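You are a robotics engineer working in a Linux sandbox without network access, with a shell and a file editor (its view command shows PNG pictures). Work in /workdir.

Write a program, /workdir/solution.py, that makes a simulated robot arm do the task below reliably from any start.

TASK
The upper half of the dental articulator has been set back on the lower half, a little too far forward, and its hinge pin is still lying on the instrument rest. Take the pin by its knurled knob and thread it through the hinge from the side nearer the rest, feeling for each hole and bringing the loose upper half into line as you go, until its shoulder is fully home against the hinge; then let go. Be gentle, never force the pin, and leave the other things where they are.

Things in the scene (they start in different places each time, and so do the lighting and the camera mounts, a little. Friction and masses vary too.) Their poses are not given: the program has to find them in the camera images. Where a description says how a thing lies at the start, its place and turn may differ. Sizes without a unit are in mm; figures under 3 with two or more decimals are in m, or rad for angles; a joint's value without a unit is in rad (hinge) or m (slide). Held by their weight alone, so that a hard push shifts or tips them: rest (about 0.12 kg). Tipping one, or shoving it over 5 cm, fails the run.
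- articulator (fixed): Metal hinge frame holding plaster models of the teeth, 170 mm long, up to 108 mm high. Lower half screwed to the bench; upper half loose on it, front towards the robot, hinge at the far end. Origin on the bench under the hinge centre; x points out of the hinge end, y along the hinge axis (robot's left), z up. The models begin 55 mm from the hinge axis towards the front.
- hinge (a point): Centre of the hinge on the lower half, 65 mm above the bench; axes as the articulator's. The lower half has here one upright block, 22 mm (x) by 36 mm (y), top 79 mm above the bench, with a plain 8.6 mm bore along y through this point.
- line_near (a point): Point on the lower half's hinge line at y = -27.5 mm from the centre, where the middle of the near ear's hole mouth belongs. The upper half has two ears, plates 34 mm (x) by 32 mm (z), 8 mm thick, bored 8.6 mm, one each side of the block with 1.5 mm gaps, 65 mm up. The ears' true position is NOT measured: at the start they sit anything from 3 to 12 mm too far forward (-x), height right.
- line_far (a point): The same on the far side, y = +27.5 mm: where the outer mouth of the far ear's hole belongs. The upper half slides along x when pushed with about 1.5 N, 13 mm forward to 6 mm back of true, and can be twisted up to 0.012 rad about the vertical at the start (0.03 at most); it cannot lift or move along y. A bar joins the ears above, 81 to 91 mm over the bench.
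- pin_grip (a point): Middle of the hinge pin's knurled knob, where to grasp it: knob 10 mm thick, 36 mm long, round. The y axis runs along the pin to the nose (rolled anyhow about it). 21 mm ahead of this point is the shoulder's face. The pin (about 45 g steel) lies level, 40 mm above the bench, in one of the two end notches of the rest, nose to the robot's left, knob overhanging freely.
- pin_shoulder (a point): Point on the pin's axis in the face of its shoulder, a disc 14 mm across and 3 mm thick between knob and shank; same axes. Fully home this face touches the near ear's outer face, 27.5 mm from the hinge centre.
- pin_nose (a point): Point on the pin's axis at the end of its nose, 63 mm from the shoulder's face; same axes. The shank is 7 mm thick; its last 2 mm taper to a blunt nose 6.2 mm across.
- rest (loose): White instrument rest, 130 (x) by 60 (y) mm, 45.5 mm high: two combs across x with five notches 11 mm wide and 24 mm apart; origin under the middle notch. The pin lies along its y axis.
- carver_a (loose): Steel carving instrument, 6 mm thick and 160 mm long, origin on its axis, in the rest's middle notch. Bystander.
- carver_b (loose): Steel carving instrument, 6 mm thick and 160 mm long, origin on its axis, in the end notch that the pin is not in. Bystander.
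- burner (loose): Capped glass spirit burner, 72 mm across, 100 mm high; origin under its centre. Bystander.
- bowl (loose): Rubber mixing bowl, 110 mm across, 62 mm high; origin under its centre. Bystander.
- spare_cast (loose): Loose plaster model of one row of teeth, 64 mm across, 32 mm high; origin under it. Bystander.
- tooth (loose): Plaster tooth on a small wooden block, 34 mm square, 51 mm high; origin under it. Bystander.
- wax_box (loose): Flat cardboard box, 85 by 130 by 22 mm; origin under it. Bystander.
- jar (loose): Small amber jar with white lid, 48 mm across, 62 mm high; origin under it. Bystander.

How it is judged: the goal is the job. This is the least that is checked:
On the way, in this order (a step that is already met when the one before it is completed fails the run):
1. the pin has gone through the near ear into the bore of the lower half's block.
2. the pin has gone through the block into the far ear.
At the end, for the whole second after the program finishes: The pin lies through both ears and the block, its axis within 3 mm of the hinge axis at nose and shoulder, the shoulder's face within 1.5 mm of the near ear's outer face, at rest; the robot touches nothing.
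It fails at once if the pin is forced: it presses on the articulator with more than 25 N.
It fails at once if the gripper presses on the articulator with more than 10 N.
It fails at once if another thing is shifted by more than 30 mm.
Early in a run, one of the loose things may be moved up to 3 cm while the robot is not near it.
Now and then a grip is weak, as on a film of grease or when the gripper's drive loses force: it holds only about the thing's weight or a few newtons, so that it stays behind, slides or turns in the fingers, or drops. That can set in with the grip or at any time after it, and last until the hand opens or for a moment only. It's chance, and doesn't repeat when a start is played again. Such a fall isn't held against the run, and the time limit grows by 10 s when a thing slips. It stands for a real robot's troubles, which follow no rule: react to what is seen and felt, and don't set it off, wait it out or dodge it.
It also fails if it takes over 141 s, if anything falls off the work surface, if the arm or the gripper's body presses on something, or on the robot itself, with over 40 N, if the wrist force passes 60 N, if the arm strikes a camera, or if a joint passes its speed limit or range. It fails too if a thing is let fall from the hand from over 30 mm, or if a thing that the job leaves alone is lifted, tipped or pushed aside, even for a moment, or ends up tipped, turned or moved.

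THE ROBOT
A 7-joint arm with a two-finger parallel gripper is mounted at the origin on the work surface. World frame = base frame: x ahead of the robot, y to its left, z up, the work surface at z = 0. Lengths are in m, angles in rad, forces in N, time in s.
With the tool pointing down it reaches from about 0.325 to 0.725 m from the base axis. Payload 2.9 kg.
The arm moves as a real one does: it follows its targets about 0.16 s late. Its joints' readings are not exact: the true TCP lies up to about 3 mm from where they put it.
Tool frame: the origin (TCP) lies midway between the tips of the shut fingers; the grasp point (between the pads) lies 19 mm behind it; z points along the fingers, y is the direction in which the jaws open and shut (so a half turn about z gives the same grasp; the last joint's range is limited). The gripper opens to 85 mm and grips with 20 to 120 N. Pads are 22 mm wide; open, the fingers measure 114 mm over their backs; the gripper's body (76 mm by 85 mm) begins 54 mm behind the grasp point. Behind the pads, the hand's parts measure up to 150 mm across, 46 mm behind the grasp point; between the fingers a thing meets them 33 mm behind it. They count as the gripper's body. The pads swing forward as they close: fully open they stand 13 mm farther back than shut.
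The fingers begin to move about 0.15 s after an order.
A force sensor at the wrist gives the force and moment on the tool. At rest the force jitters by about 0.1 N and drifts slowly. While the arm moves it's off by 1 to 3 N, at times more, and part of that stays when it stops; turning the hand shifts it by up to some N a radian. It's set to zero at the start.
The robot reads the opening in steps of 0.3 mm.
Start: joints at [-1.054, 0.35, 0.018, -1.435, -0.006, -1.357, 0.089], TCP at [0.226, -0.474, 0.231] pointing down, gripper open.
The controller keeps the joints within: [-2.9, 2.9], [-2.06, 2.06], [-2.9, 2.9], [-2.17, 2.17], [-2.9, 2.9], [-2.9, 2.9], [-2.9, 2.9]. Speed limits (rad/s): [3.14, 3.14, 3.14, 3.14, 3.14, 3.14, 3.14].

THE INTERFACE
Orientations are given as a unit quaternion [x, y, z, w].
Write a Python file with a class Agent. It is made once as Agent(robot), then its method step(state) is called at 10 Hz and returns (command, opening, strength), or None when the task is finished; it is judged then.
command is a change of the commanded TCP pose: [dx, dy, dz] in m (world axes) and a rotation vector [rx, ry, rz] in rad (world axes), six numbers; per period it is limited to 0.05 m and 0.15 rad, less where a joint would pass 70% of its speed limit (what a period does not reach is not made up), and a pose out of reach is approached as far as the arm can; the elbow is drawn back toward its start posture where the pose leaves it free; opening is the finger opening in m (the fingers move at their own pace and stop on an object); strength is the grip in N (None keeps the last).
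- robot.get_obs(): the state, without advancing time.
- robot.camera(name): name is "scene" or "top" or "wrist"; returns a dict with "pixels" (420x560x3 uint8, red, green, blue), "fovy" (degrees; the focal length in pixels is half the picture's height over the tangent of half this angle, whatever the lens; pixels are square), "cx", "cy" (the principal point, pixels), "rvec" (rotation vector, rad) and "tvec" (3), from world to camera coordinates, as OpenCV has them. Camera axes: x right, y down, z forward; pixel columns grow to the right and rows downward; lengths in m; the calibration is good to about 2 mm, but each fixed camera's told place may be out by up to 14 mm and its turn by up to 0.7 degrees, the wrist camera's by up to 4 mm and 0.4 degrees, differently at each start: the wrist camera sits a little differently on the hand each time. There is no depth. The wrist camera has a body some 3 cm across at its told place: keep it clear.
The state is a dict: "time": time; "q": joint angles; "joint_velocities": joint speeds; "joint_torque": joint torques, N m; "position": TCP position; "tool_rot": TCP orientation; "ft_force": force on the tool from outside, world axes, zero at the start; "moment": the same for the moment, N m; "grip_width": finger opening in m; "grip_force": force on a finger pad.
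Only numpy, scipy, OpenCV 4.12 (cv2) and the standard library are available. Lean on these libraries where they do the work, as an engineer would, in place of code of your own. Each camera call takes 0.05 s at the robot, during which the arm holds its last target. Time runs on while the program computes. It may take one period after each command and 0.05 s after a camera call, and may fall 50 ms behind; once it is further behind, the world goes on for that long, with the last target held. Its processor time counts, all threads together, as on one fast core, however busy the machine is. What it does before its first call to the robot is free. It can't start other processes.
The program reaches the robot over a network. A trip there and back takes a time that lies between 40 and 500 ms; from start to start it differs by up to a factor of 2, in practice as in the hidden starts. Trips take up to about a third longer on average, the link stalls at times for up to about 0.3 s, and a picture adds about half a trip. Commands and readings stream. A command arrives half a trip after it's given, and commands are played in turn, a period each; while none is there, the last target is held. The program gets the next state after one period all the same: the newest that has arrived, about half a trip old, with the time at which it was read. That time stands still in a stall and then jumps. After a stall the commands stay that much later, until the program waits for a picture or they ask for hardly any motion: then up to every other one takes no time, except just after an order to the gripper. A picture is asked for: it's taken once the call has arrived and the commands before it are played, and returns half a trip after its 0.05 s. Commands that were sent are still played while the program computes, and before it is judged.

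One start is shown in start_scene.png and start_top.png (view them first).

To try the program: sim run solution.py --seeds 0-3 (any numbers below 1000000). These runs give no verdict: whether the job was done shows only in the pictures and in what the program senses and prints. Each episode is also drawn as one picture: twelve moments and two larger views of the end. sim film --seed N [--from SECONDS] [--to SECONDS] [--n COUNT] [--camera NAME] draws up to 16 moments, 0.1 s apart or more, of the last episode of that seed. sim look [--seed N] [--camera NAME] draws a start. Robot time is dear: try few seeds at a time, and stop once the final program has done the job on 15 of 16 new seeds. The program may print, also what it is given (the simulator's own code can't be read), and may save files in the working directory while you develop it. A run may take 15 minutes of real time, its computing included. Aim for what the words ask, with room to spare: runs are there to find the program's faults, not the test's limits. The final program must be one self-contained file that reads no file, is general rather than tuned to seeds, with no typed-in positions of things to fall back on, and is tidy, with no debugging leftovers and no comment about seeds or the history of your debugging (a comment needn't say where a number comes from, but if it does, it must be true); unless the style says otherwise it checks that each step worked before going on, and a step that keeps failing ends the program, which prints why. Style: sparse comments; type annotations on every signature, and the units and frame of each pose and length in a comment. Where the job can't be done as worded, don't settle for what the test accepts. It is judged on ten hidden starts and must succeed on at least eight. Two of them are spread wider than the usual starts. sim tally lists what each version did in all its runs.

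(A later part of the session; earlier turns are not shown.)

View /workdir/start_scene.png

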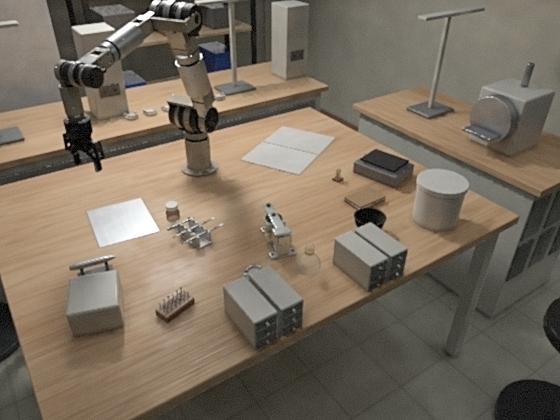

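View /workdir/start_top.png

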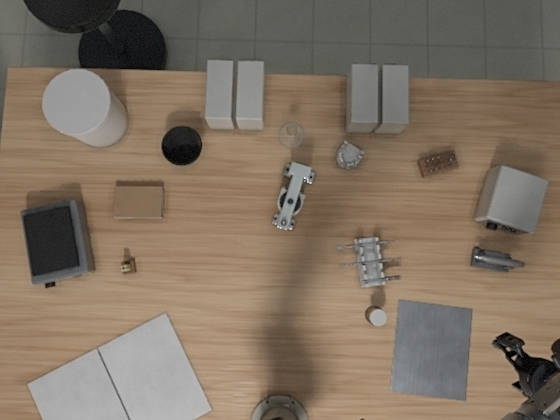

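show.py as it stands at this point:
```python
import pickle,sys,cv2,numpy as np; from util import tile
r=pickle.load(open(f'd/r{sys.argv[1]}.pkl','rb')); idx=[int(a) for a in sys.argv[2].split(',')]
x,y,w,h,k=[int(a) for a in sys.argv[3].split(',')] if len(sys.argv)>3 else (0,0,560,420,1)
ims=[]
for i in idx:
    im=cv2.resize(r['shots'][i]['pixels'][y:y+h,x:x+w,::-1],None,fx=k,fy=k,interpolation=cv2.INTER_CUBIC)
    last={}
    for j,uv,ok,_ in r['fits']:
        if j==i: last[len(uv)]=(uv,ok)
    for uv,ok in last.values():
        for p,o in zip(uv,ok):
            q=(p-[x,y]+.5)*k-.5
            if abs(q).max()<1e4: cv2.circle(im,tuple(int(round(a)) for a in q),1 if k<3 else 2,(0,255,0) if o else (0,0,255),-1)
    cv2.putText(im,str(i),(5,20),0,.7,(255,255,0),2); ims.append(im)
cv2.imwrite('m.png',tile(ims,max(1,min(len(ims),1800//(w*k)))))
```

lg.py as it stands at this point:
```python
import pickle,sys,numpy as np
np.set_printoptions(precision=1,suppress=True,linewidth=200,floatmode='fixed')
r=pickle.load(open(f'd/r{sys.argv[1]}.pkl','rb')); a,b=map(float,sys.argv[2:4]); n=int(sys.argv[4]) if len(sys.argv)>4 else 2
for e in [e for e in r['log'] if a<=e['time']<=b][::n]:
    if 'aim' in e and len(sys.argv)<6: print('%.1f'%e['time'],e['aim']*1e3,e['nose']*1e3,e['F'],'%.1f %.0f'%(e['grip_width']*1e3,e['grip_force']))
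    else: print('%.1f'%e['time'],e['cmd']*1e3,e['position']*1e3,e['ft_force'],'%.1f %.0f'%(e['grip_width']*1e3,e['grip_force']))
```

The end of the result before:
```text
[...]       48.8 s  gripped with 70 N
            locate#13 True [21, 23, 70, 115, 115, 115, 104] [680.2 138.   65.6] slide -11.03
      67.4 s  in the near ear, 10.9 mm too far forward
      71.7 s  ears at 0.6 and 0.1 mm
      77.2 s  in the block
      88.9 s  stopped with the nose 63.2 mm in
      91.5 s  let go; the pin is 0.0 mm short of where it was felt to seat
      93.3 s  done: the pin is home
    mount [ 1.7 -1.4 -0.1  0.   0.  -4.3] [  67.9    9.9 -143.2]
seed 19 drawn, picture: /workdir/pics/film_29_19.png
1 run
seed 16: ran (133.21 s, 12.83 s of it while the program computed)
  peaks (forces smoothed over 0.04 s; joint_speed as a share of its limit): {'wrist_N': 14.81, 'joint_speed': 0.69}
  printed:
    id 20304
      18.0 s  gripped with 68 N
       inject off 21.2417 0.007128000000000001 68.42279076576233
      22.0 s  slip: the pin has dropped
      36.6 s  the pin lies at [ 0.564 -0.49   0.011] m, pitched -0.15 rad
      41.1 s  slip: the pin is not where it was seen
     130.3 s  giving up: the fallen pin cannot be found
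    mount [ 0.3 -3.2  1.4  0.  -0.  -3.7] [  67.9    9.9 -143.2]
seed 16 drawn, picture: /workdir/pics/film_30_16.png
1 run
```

```bash
cd /workdir && python3 - <<'E'
import pickle
r=pickle.load(open('/workdir/d/r20304.pkl','rb'))
print([(i,round(s['st']['time'],1)) for i,s in enumerate(r['shots'])])
E
python3 show.py 20304 6,7,8,9,10,11,12,13,14; python3 lg.py 20304 20 60 10 w; python3 lg.py 59658 27 36 3 w
```

View /workdir/m.png

View /workdir/pics/film_30_16.png

```text
[(0, 0.5), (1, 1.5), (2, 8.8), (3, 12.9), (4, 18.0), (5, 20.6), (6, 26.1), (7, 32.0), (8, 36.6), (9, 41.1), (10, 47.1), (11, 53.6), (12, 59.5), (13, 64.1), (14, 68.7), (15, 74.9), (16, 79.6), (17, 84.9), (18, 91.0), (19, 95.7), (20, 100.9), (21, 107.7), (22, 113.8), (23, 118.5), (24, 123.8), (25, 130.3)]
20.7 [ 536.5 -415.6   41.6] [ 536.6 -415.6   37.1] [ 0.1  0.5 -0.2] 7.1 68
21.7 [ 536.5 -415.6  130.5] [ 536.5 -415.7   59.2] [0.0 0.3 0.1] 16.0 0
22.7 [ 536.5 -415.6  139.3] [ 537.4 -415.5  141.9] [-0.3  0.6  0.4] 2.4 0
23.7 [ 529.6 -431.3  131.4] [ 536.1 -415.4  136.9] [0.3 0.0 0.4] 32.1 0
24.7 [ 520.4 -452.2  121.0] [ 526.2 -439.9  127.7] [0.3 1.2 0.5] 84.9 0
27.6 [ 523.2 -474.1  108.5] [ 520.6 -452.3  121.4] [0.3 0.6 0.3] 84.9 0
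28.6 [ 530.3 -529.4   76.9] [ 527.6 -494.9   98.0] [-0.9  0.1  0.5] 84.9 0
29.7 [ 530.3 -529.4   76.9] [ 516.9 -508.6   72.5] [-0.6  0.7  0.1] 84.9 0
30.7 [ 530.3 -529.4   76.9] [ 519.3 -506.2   72.5] [-0.0 -0.1  0.3] 84.9 0
32.5 [ 558.4 -518.1   75.3] [ 517.2 -508.2   72.5] [-0.1  0.4 -0.0] 84.9 0
33.5 [ 594.3 -503.8   73.3] [ 552.8 -478.4   67.6] [-0.0  0.5 -0.0] 84.9 0
34.5 [ 594.3 -503.8   73.3] [ 567.5 -467.0   65.0] [-0.1  0.4  0.2] 84.9 0
35.5 [ 594.3 -503.8   73.3] [ 568.8 -465.3   64.7] [-0.1  0.2  0.2] 84.9 0
37.4 [ 567.6 -493.6   54.2] [ 574.4 -460.0   66.8] [ 0.8  0.9 -0.2] 79.3 0
38.4 [ 564.8 -492.5   52.2] [ 539.2 -451.1   41.3] [-0.5  0.6  0.1] 32.1 0
39.4 [ 564.8 -492.5   52.2] [ 535.8 -448.1   37.5] [-0.1  0.6  0.1] 32.1 0
41.4 [ 564.8 -492.5   56.6] [ 540.3 -452.9   44.0] [-0.3  0.4 -0.1] 32.1 0
42.3 [ 564.8 -492.5  128.9] [ 538.9 -455.1   64.0] [ 0.3  1.1 -0.2] 84.9 0
43.4 [ 527.7 -487.9  121.7] [ 536.8 -454.2  121.9] [-0.2  0.5  0.2] 84.9 0
44.4 [ 524.5 -487.5  121.0] [ 498.9 -449.9  111.8] [-0.1  0.3  0.0] 84.9 0
45.4 [ 524.5 -487.5  121.0] [ 498.7 -448.9  112.5] [ 0.2  0.4 -0.1] 84.9 0
49.0 [ 524.5 -497.1  121.0] [ 498.9 -449.2  112.7] [0.1 0.6 0.2] 84.9 0
50.0 [ 524.5 -583.2  121.0] [ 505.5 -473.5  112.9] [ 0.1  0.5 -0.1] 84.9 0
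51.0 [ 524.5 -587.5  121.0] [ 497.6 -543.7  102.6] [ 0.1  0.4 -0.6] 84.9 0
52.0 [ 524.5 -587.5  121.0] [ 493.2 -549.5  109.3] [-0.1  0.5  0.3] 84.9 0
55.0 [ 525.3 -580.2  114.9] [ 493.7 -549.4  109.3] [-0.2  0.5  0.3] 84.9 0
56.0 [ 530.8 -529.1   72.5] [ 499.4 -527.5   93.9] [-0.3 -0.1 -0.2] 84.9 0
57.0 [ 530.8 -529.1   72.5] [ 504.3 -484.7   59.6] [ 0.2  0.8 -0.0] 84.9 0
58.0 [ 530.8 -529.1   72.5] [ 504.5 -487.6   64.1] [-0.4  0.5  0.2] 84.9 0
59.9 [ 551.7 -521.1   73.7] [ 504.1 -487.5   60.8] [0.1 0.3 0.2] 84.9 0
27.1 [615.0  53.3  85.7] [615.1  56.0  91.3] [ 0.1 -0.3 -0.6] 6.8 68
27.3 [615.0  45.6  85.1] [615.1  56.0  86.4] [ 0.2 -0.3 -0.6] 6.8 68
27.6 [615.0  37.9  83.6] [614.9  55.8  85.5] [ 0.6 -0.1 -0.6] 6.8 68
27.9 [615.0  30.5  81.4] [613.5  52.8  83.9] [ 0.6 -0.3 -0.6] 6.8 68
28.2 [615.0  23.2  78.5] [614.4  42.5  83.8] [ 0.4 -0.5 -0.8] 6.8 68
28.6 [615.0  16.2  74.8] [615.0  33.0  82.2] [ 0.3 -0.1 -0.6] 6.8 68
28.9 [615.0   9.5  70.4] [615.1  26.1  79.6] [ 0.2 -0.2 -0.4] 6.8 68
29.2 [615.0   3.2  65.3] [615.1  19.1  76.3] [ 0.7 -0.2  0.8] 6.8 68
29.4 [615.0  -2.6  59.7] [615.9  18.3  74.3] [0.4 0.9 6.1] 6.8 69
29.8 [615.0  -8.0  53.4] [615.7  15.5  71.6] [ 0.2  2.1 12.9] 6.8 69
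30.0 [615.0  -9.7  51.2] [616.3  10.2  67.4] [ 0.9  2.2 13.7] 6.8 68
30.4 [615.0  -9.7  51.2] [616.3   3.9  60.4] [ 0.2  1.8 10.7] 6.8 68
30.6 [615.0  -9.7  51.2] [616.4  -0.2  55.7] [0.3 1.1 8.7] 6.8 67
30.9 [615.0  -9.7  51.2] [616.4  -0.3  55.4] [0.3 1.2 9.1] 6.8 67
31.2 [615.0  -9.7  51.2] [616.5  -0.4  55.4] [0.3 1.2 9.0] 6.8 67
31.5 [615.0  -9.7  51.2] [616.5  -0.4  55.4] [0.3 1.3 8.9] 6.8 67
31.9 [615.0  -9.7  51.2] [617.1  -1.7  53.8] [ 0.0  0.3 -0.1] 16.3 0
32.1 [615.0  -9.7  51.2] [615.6 -16.7  51.4] [ 0.4 -0.2 -0.1] 32.1 0
32.4 [615.0  -9.7  61.1] [614.7 -15.4  50.6] [ 0.2  0.1 -0.2] 32.1 0
32.8 [615.0  -9.7  85.9] [614.6 -15.2  50.5] [ 0.3 -0.0 -0.1] 32.1 0
33.0 [615.0  -9.7 113.0] [613.0 -14.7  50.7] [ 0.3 -0.4 -0.0] 60.0 0
33.3 [615.0  -9.7 128.9] [613.5 -12.5  69.4] [ 0.2 -0.7  0.2] 84.9 0
33.6 [614.2 -12.2 129.1] [614.9  -9.8  97.8] [ 0.4 -0.3 -0.2] 84.9 0
33.9 [610.7 -22.7 125.5] [615.2  -9.2 122.3] [ 0.3 -0.4  0.6] 84.9 0
34.3 [607.2 -33.2 121.9] [615.1  -9.0 129.5] [ 0.4 -0.5 -0.1] 84.9 0
34.5 [606.4 -35.7 121.0] [614.3 -16.8 129.3] [ 0.5 -0.6 -0.2] 84.9 0
34.9 [606.4 -35.7 121.0] [609.0 -28.0 123.7] [ 0.3 -0.7  0.1] 84.9 0
35.1 [606.4 -35.7 121.0] [606.9 -32.0 121.4] [ 0.6 -0.4 -0.0] 84.9 0
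35.4 [606.4 -35.7 121.0] [607.1 -30.5 121.1] [ 0.5 -0.3  0.1] 84.9 0
35.7 [606.4 -35.7 121.0] [606.6 -33.5 121.0] [ 0.7 -0.5  0.2] 84.9 0
```

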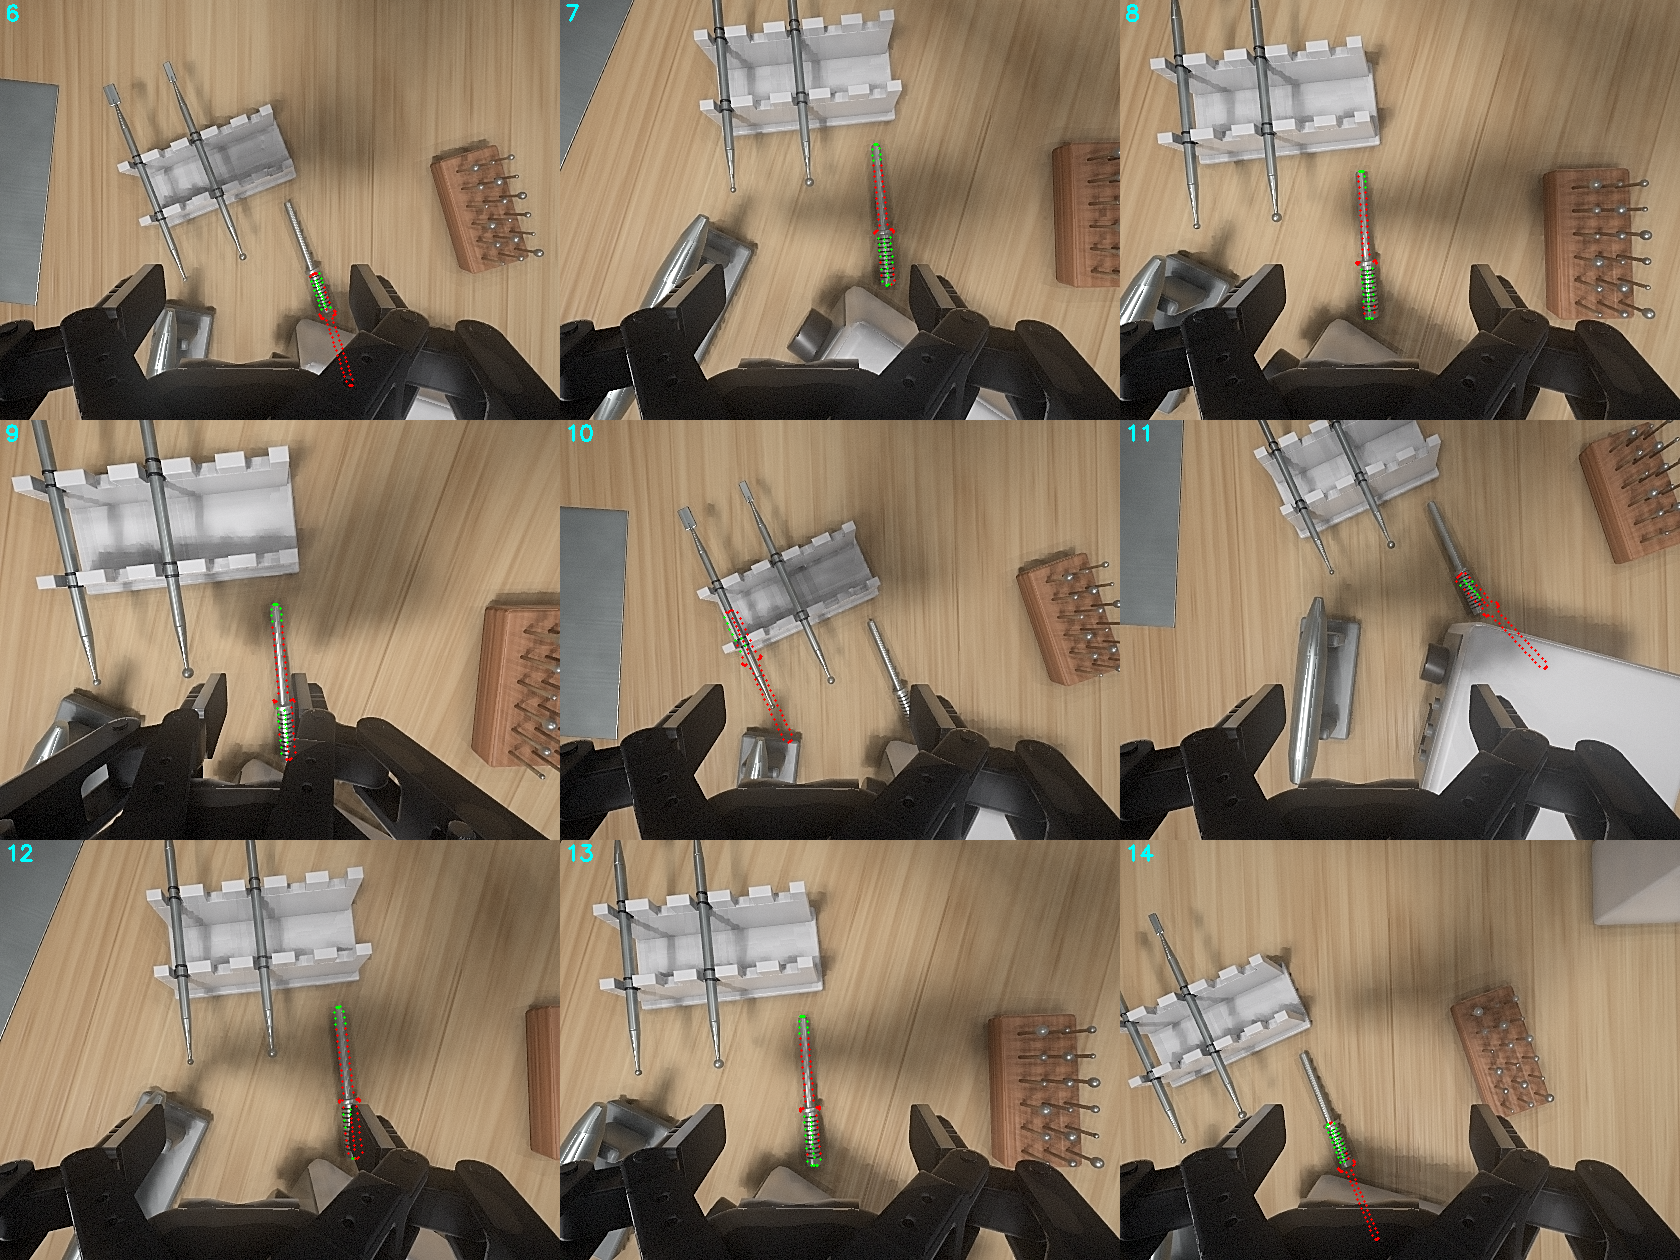

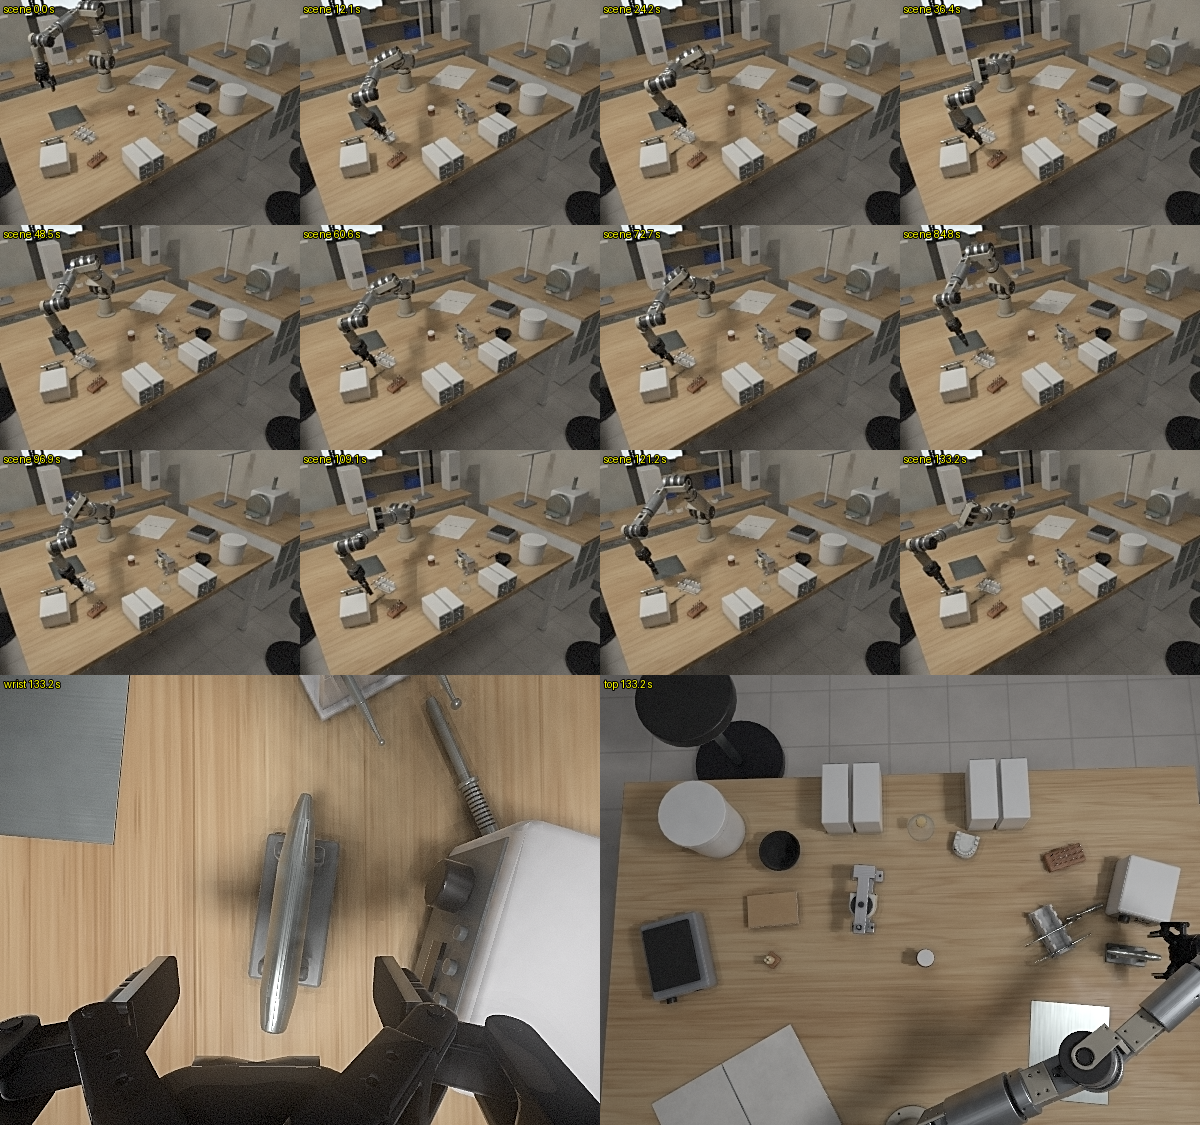

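```bash
cd /workdir && cat > t6.py <<'E'
import pickle,glob,numpy as np
from scipy.spatial.transform import Rotation as R
from scipy.optimize import least_squares
np.set_printoptions(precision=3,suppress=True,linewidth=200)
L=pickle.load(open('d/r20304.pkl','rb'))['log']
q=np.array([e['q'] for e in L]);p=np.array([e['position'] for e in L]);z=R.from_quat([e['tool_rot'] for e in L]).as_matrix()[:,:,2];c=np.array([e['cmd'] for e in L]);t=np.array([e['time'] for e in L])
def res(x):
    w=p-x[0]*z-[0,0,x[1]]
    return np.linalg.norm(w,axis=1)-np.sqrt(x[2]**2+x[3]**2+2*x[2]*x[3]*np.cos(q[:,3]+x[4]))
s=least_squares(res,[.3,.3,.4,.35,0]); print(s.x,np.abs(s.fun).max())
x=s.x; d=np.linalg.norm(p-x[0]*z-[0,0,x[1]],axis=1)
for i in range(0,620,12): print('%.1f'%t[i],(c[i]-p[i])*1e3,q[i],'%.3f'%d[i])
for f in glob.glob('d/r*.pkl'):
    L=pickle.load(open(f,'rb'))['log']; q=np.array([e['q'] for e in L]);p=np.array([e['position'] for e in L]);z=R.from_quat([e['tool_rot'] for e in L]).as_matrix()[:,:,2]
    d=np.linalg.norm(p-x[0]*z-[0,0,x[1]],axis=1); print(f,'%.3f %.3f'%(d.min(),d.max()),q.min(0),q.max(0))
E
python3 t6.py; cat t4.py
```

```text
[ 0.416  0.149  0.696  0.212 -0.154] 0.032373639380121166
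0.0 [-0.053 -0.026  2.084] [-1.057  0.35   0.022 -1.441 -0.006 -1.357  0.09 ] 0.723
2.8 [-0.51   2.218 -2.797] [-1.054  0.348  0.018 -1.431 -0.007 -1.362  0.089] 0.726
4.0 [ 44.514  -0.67  -21.952] [-1.054  0.348  0.033 -1.438 -0.012 -1.342  0.012] 0.723
5.2 [ 78.796  -5.846 -38.936] [-1.112  0.389  0.203 -1.468  0.022 -1.204 -0.873] 0.706
6.3 [ 52.158   0.925 -25.529] [-1.151  0.771  0.492 -1.018 -0.063 -1.542 -1.989] 0.812
7.5 [-5.823 -4.156 -3.14 ] [-0.887  1.187  0.645 -0.267 -0.381 -2.071 -2.556] 0.901
9.8 [ 36.14   43.363 -23.69 ] [-0.901  1.191  0.663 -0.282 -0.396 -2.067 -2.546] 0.900
11.0 [-1.486 -1.749 -2.144] [-0.814  1.141  0.543 -0.493 -0.244 -1.889 -2.474] 0.879
13.1 [-0.163 -0.086  0.109] [-0.791  1.151  0.459 -0.47  -0.179 -1.888 -2.492] 0.879
14.3 [ -1.157   0.311 -27.611] [-0.788  1.157  0.436 -0.483 -0.162 -1.866 -2.499] 0.875
15.5 [ 0.736  1.054 -4.098] [-0.789  1.175  0.398 -0.529 -0.136 -1.801 -2.514] 0.864
16.7 [ 0.248 -0.744  0.754] [-0.783  1.18   0.381 -0.532 -0.123 -1.794 -2.519] 0.863
18.7 [-0.003 -0.175  8.068] [-0.78   1.182  0.371 -0.526 -0.116 -1.795 -2.521] 0.863
20.7 [-0.138 -0.043  4.484] [-0.777  1.177  0.367 -0.514 -0.111 -1.81  -2.521] 0.866
21.9 [-0.467 -0.305 60.883] [-0.769  1.157  0.384 -0.442 -0.117 -1.899 -2.51 ] 0.880
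23.1 [-2.068 -1.489 -0.745] [-0.742  1.177  0.492 -0.223 -0.218 -2.095 -2.491] 0.903
24.4 [-15.264 -30.909 -14.621] [-0.793  1.097  0.481 -0.404 -0.186 -1.967 -2.419] 0.893
27.5 [ 0.867 -8.353 -5.233] [-0.849  0.958  0.322 -0.698 -0.055 -1.669 -2.211] 0.851
28.6 [  2.644 -34.464 -21.124] [-0.846  1.203  0.585 -0.258 -0.357 -1.928 -2.407] 0.889
29.8 [ 10.952 -23.285   4.453] [-0.995  1.314  1.632 -0.3   -1.361 -2.08  -2.453] 0.896
31.1 [ 14.564 -19.924   4.707] [-1.001  1.315  1.633 -0.299 -1.362 -2.081 -2.452] 0.896
33.1 [62.668 -6.743  2.662] [-0.979  1.326  1.701 -0.295 -1.429 -2.084 -2.441] 0.895
34.3 [ 27.45  -35.822   8.082] [-0.924  1.338  1.749 -0.294 -1.468 -2.063 -2.381] 0.892
35.5 [ 25.54  -38.418   8.613] [-0.92   1.338  1.744 -0.294 -1.462 -2.062 -2.38 ] 0.892
37.6 [ -7.25  -33.8    -9.354] [-1.054  1.331  1.694 -0.611 -1.317 -1.995 -2.207] 0.880
38.8 [ 28.395 -43.817  13.736] [-1.209  1.049  1.176 -1.151 -0.844 -1.517 -2.051] 0.795
39.9 [ 26.924 -40.754  10.886] [-1.034  0.952  0.787 -1.059 -0.548 -1.406 -2.207] 0.797
42.1 [ 28.042 -34.262  69.381] [-0.903  0.93   0.51  -0.973 -0.338 -1.382 -2.324] 0.801
43.4 [ -9.13  -33.708  -0.226] [-0.833  0.887  0.401 -0.838 -0.231 -1.529 -2.366] 0.832
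44.5 [ 26.46  -37.534   9.297] [-0.893  0.887  0.325 -0.861 -0.046 -1.568 -2.185] 0.827
45.8 [ 25.603 -38.323   7.628] [-0.88   0.887  0.299 -0.855 -0.028 -1.569 -2.194] 0.827
49.6 [  24.336 -101.479    8.115] [-0.873  0.898  0.283 -0.833 -0.017 -1.579 -2.203] 0.829
50.8 [ 21.944 -49.495  11.987] [-0.921  1.218  0.789 -0.178 -0.547 -1.964 -2.263] 0.891
52.0 [ 31.319 -37.999  11.676] [-1.023  1.203  1.14  -0.285 -0.853 -1.97  -2.209] 0.894
55.1 [ 32.813 -19.311  -4.021] [-1.023  1.203  1.141 -0.285 -0.853 -1.969 -2.209] 0.894
56.4 [ 30.045 -26.799   0.679] [-1.037  1.121  0.861 -0.605 -0.551 -1.798 -2.334] 0.872
57.6 [ 28.397 -40.059  10.408] [-0.956  1.11   0.632 -0.597 -0.374 -1.761 -2.441] 0.866
59.7 [ 34.881 -38.465  12.139] [-0.896  1.124  0.469 -0.545 -0.246 -1.76  -2.487] 0.866
60.9 [ 48.277 -34.792  12.501] [-0.797  1.241  0.533 -0.276 -0.316 -1.895 -2.467] 0.882
62.1 [ 29.62  -41.532  13.62 ] [-0.9    1.297  1.428 -0.298 -1.146 -2.017 -2.366] 0.892
63.3 [ 30.559 -40.871  14.374] [-0.9    1.297  1.428 -0.298 -1.146 -2.017 -2.367] 0.892
65.4 [ 52.526 -32.316  43.444] [-0.886  1.274  1.417 -0.292 -1.108 -1.999 -2.211] 0.892
66.6 [ 32.588 -37.37   13.631] [-0.883  1.24   1.481 -0.298 -1.142 -1.984 -2.004] 0.893
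67.8 [ 32.144 -37.979  13.628] [-0.882  1.24   1.481 -0.298 -1.142 -1.984 -2.004] 0.893
71.1 [-45.728 -71.968 -20.122] [-0.944  1.192  1.278 -0.459 -0.902 -1.911 -2.011] 0.888
72.2 [ 32.016 -39.59   13.133] [-1.052  1.103  0.852 -0.691 -0.534 -1.767 -2.364] 0.864
73.5 [ 28.561 -42.165  12.373] [-0.958  1.098  0.615 -0.622 -0.355 -1.75  -2.44 ] 0.864
75.5 [ 67.053 -27.975  12.97 ] [-0.913  1.109  0.484 -0.58  -0.253 -1.749 -2.479] 0.863
76.7 [ 30.472 -47.558  16.325] [-0.805  1.284  0.947 -0.205 -0.706 -1.973 -2.43 ] 0.887
78.0 [ 33.485 -40.195  15.431] [-0.881  1.282  1.232 -0.29  -0.961 -1.986 -2.377] 0.890
80.0 [  4.985 -36.516  22.879] [-0.882  1.281  1.232 -0.291 -0.961 -1.985 -2.377] 0.890
81.2 [-60.85  -31.228  37.617] [-1.114  0.935  0.773 -0.969 -0.381 -1.602 -2.203] 0.827
d/r23614.pkl 0.669 0.816 [-1.057  0.304  0.018 -1.593 -0.015 -1.508 -2.081] [-0.186  0.912  0.49  -0.891  0.207 -1.108  0.09 ]
d/r23693.pkl 0.677 0.871 [-1.057  0.323  0.018 -1.562 -0.016 -1.805 -2.081] [-0.211  1.029  0.515 -0.557  0.235 -1.11   0.09 ]
d/r23694.pkl 0.683 0.887 [-1.057  0.307  0.018 -1.563 -0.259 -1.939 -2.545] [-0.147  1.099  0.6   -0.469  0.319 -1.027  0.09 ]
d/r23635.pkl 0.556 0.726 [-1.131  0.23  -0.026 -1.872 -0.01  -1.362 -1.936] [-0.207  0.458  0.281 -1.431  0.318 -0.888  0.09 ]
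d/r23644.pkl 0.683 0.899 [-1.057  0.306  0.018 -1.564 -0.37  -2.05  -2.396] [-0.148  1.191  0.689 -0.262  0.182 -1.159  0.09 ]
d/r23711.pkl 0.653 0.833 [-1.057  0.265  0.018 -1.657 -0.013 -1.552 -2.212] [-0.251  0.908  0.448 -0.76   0.254 -1.097  0.09 ]
d/r36678.pkl 0.643 0.785 [-1.057  0.271  0.018 -1.659 -0.013 -1.362 -2.127] [ 0.025  0.783  0.425 -1.007  0.302 -1.005  0.09 ]
d/r23605.pkl 0.692 0.854 [-1.166  0.333  0.018 -1.522 -0.122 -1.745 -2.46 ] [-0.182  0.946  0.518 -0.634  0.081 -1.174  0.09 ]
d/r23709.pkl 0.679 0.840 [-1.057  0.317  0.018 -1.563 -0.016 -1.648 -2.056] [-0.155  0.989  0.511 -0.778  0.235 -1.129  0.09 ]
d/r23675.pkl 0.686 0.903 [-1.057  0.333  0.018 -1.518 -0.631 -2.067 -2.21 ] [-0.062  1.21   1.055 -0.163  0.28  -1.033  0.09 ]
d/r23677.pkl 0.643 0.780 [-1.057  0.283  0.018 -1.647 -0.014 -1.474 -1.965] [-0.427  0.864  0.467 -1.085  0.429 -1.041  0.09 ]
d/r58010.pkl 0.666 0.903 [-1.183  0.347  0.018 -1.567 -0.627 -2.096 -2.558] [-0.227  1.201  0.957 -0.192  0.253 -1.173  0.09 ]
d/r23574.pkl 0.666 0.821 [-1.057  0.297  0.018 -1.605 -0.015 -1.638 -2.086] [-0.295  0.842  0.488 -0.925  0.307 -1.1    0.09 ]
d/r23683.pkl 0.608 0.758 [-1.057  0.208  0.018 -1.782 -0.011 -1.362 -2.114] [-0.257  0.696  0.333 -1.146  0.335 -1.016  0.09 ]
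d/r23778.pkl 0.655 0.752 [-1.109  0.291  0.018 -1.62  -0.013 -1.437 -2.214] [-0.142  0.768  0.433 -1.222  0.287 -1.066  0.09 ]
d/r20304.pkl 0.705 0.903 [-1.333  0.347  0.018 -1.476 -1.468 -2.095 -2.558] [-0.741  1.338  1.756 -0.178  0.045 -1.204  0.09 ]
d/r23654.pkl 0.667 0.807 [-1.146  0.327  0.018 -1.553 -0.025 -1.572 -2.181] [-0.055  0.843  0.492 -1.004  0.326 -1.095  0.09 ]
d/r23833.pkl 0.572 0.746 [-1.162  0.284  0.018 -1.726 -0.012 -1.45  -2.096] [ 0.1    0.778  0.386 -1.259  0.526 -0.868  0.09 ]
d/r23710.pkl 0.674 0.817 [-1.271  0.315  0.018 -1.572 -0.012 -1.596 -2.279] [-0.349  0.861  0.417 -0.928  0.281 -1.14   0.09 ]
d/r79906.pkl 0.595 0.872 [-1.057  0.208 -0.567 -1.782 -0.227 -1.738 -2.179] [ 0.05   1.109  0.478 -0.386  0.326 -0.729  1.821]
d/r23707.pkl 0.642 0.828 [-1.057  0.246  0.018 -1.692 -0.014 -1.546 -1.928] [-0.286  0.883  0.466 -0.808  0.255 -1.065  0.09 ]
d/r59658.pkl 0.626 0.773 [-1.076  0.307 -0.498 -1.59  -0.248 -1.445 -2.099] [ 0.485  0.934  0.467 -1.072  0.283 -0.784  1.873]
d/r44356.pkl 0.567 0.876 [-1.096  0.338  0.018 -1.796 -0.184 -1.852 -2.384] [ 0.2    1.053  0.579 -0.563  0.419 -0.781  0.09 ]
import pickle,time; from solution import *; import solution as S
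s1,_=pickle.load(open('d/e1.pkl','rb')); sp=S.search_plan; L=[]
def w(v,im,pt,*a):
    s,p=sp(v,im,pt,*a); im=im.copy(); cv2.circle(im,np.int32(v.project(p.at(np.array([-.07*(pt is ARTICULATOR_PLAN),0,0])))).tolist(),40,0.,-1); s2,p2=sp(v,im,pt,*a)
    L.append('%.2f (%3d,%3d) %5.2f 2nd %.2f (%4d,%4d)'%(s,*(v.project(p.p)-[170,100]),bearing(p.r[:,0]),s2,*(v.project(p2.p)-[170,100]))); return s,p
S.search_plan=w
for s in range(11,71):
    a=Agent(None); a.arm.state={'time':0}; v=a.top=View(dict(s1[0],pixels=cv2.imread(f'looks/{s}.png')[...,::-1]),np.zeros(6)); L.clear(); r=a.read_top_view()
    print(s,L[0],'|',L[1],'|',L[2][:4],a.jar_in_way)
```

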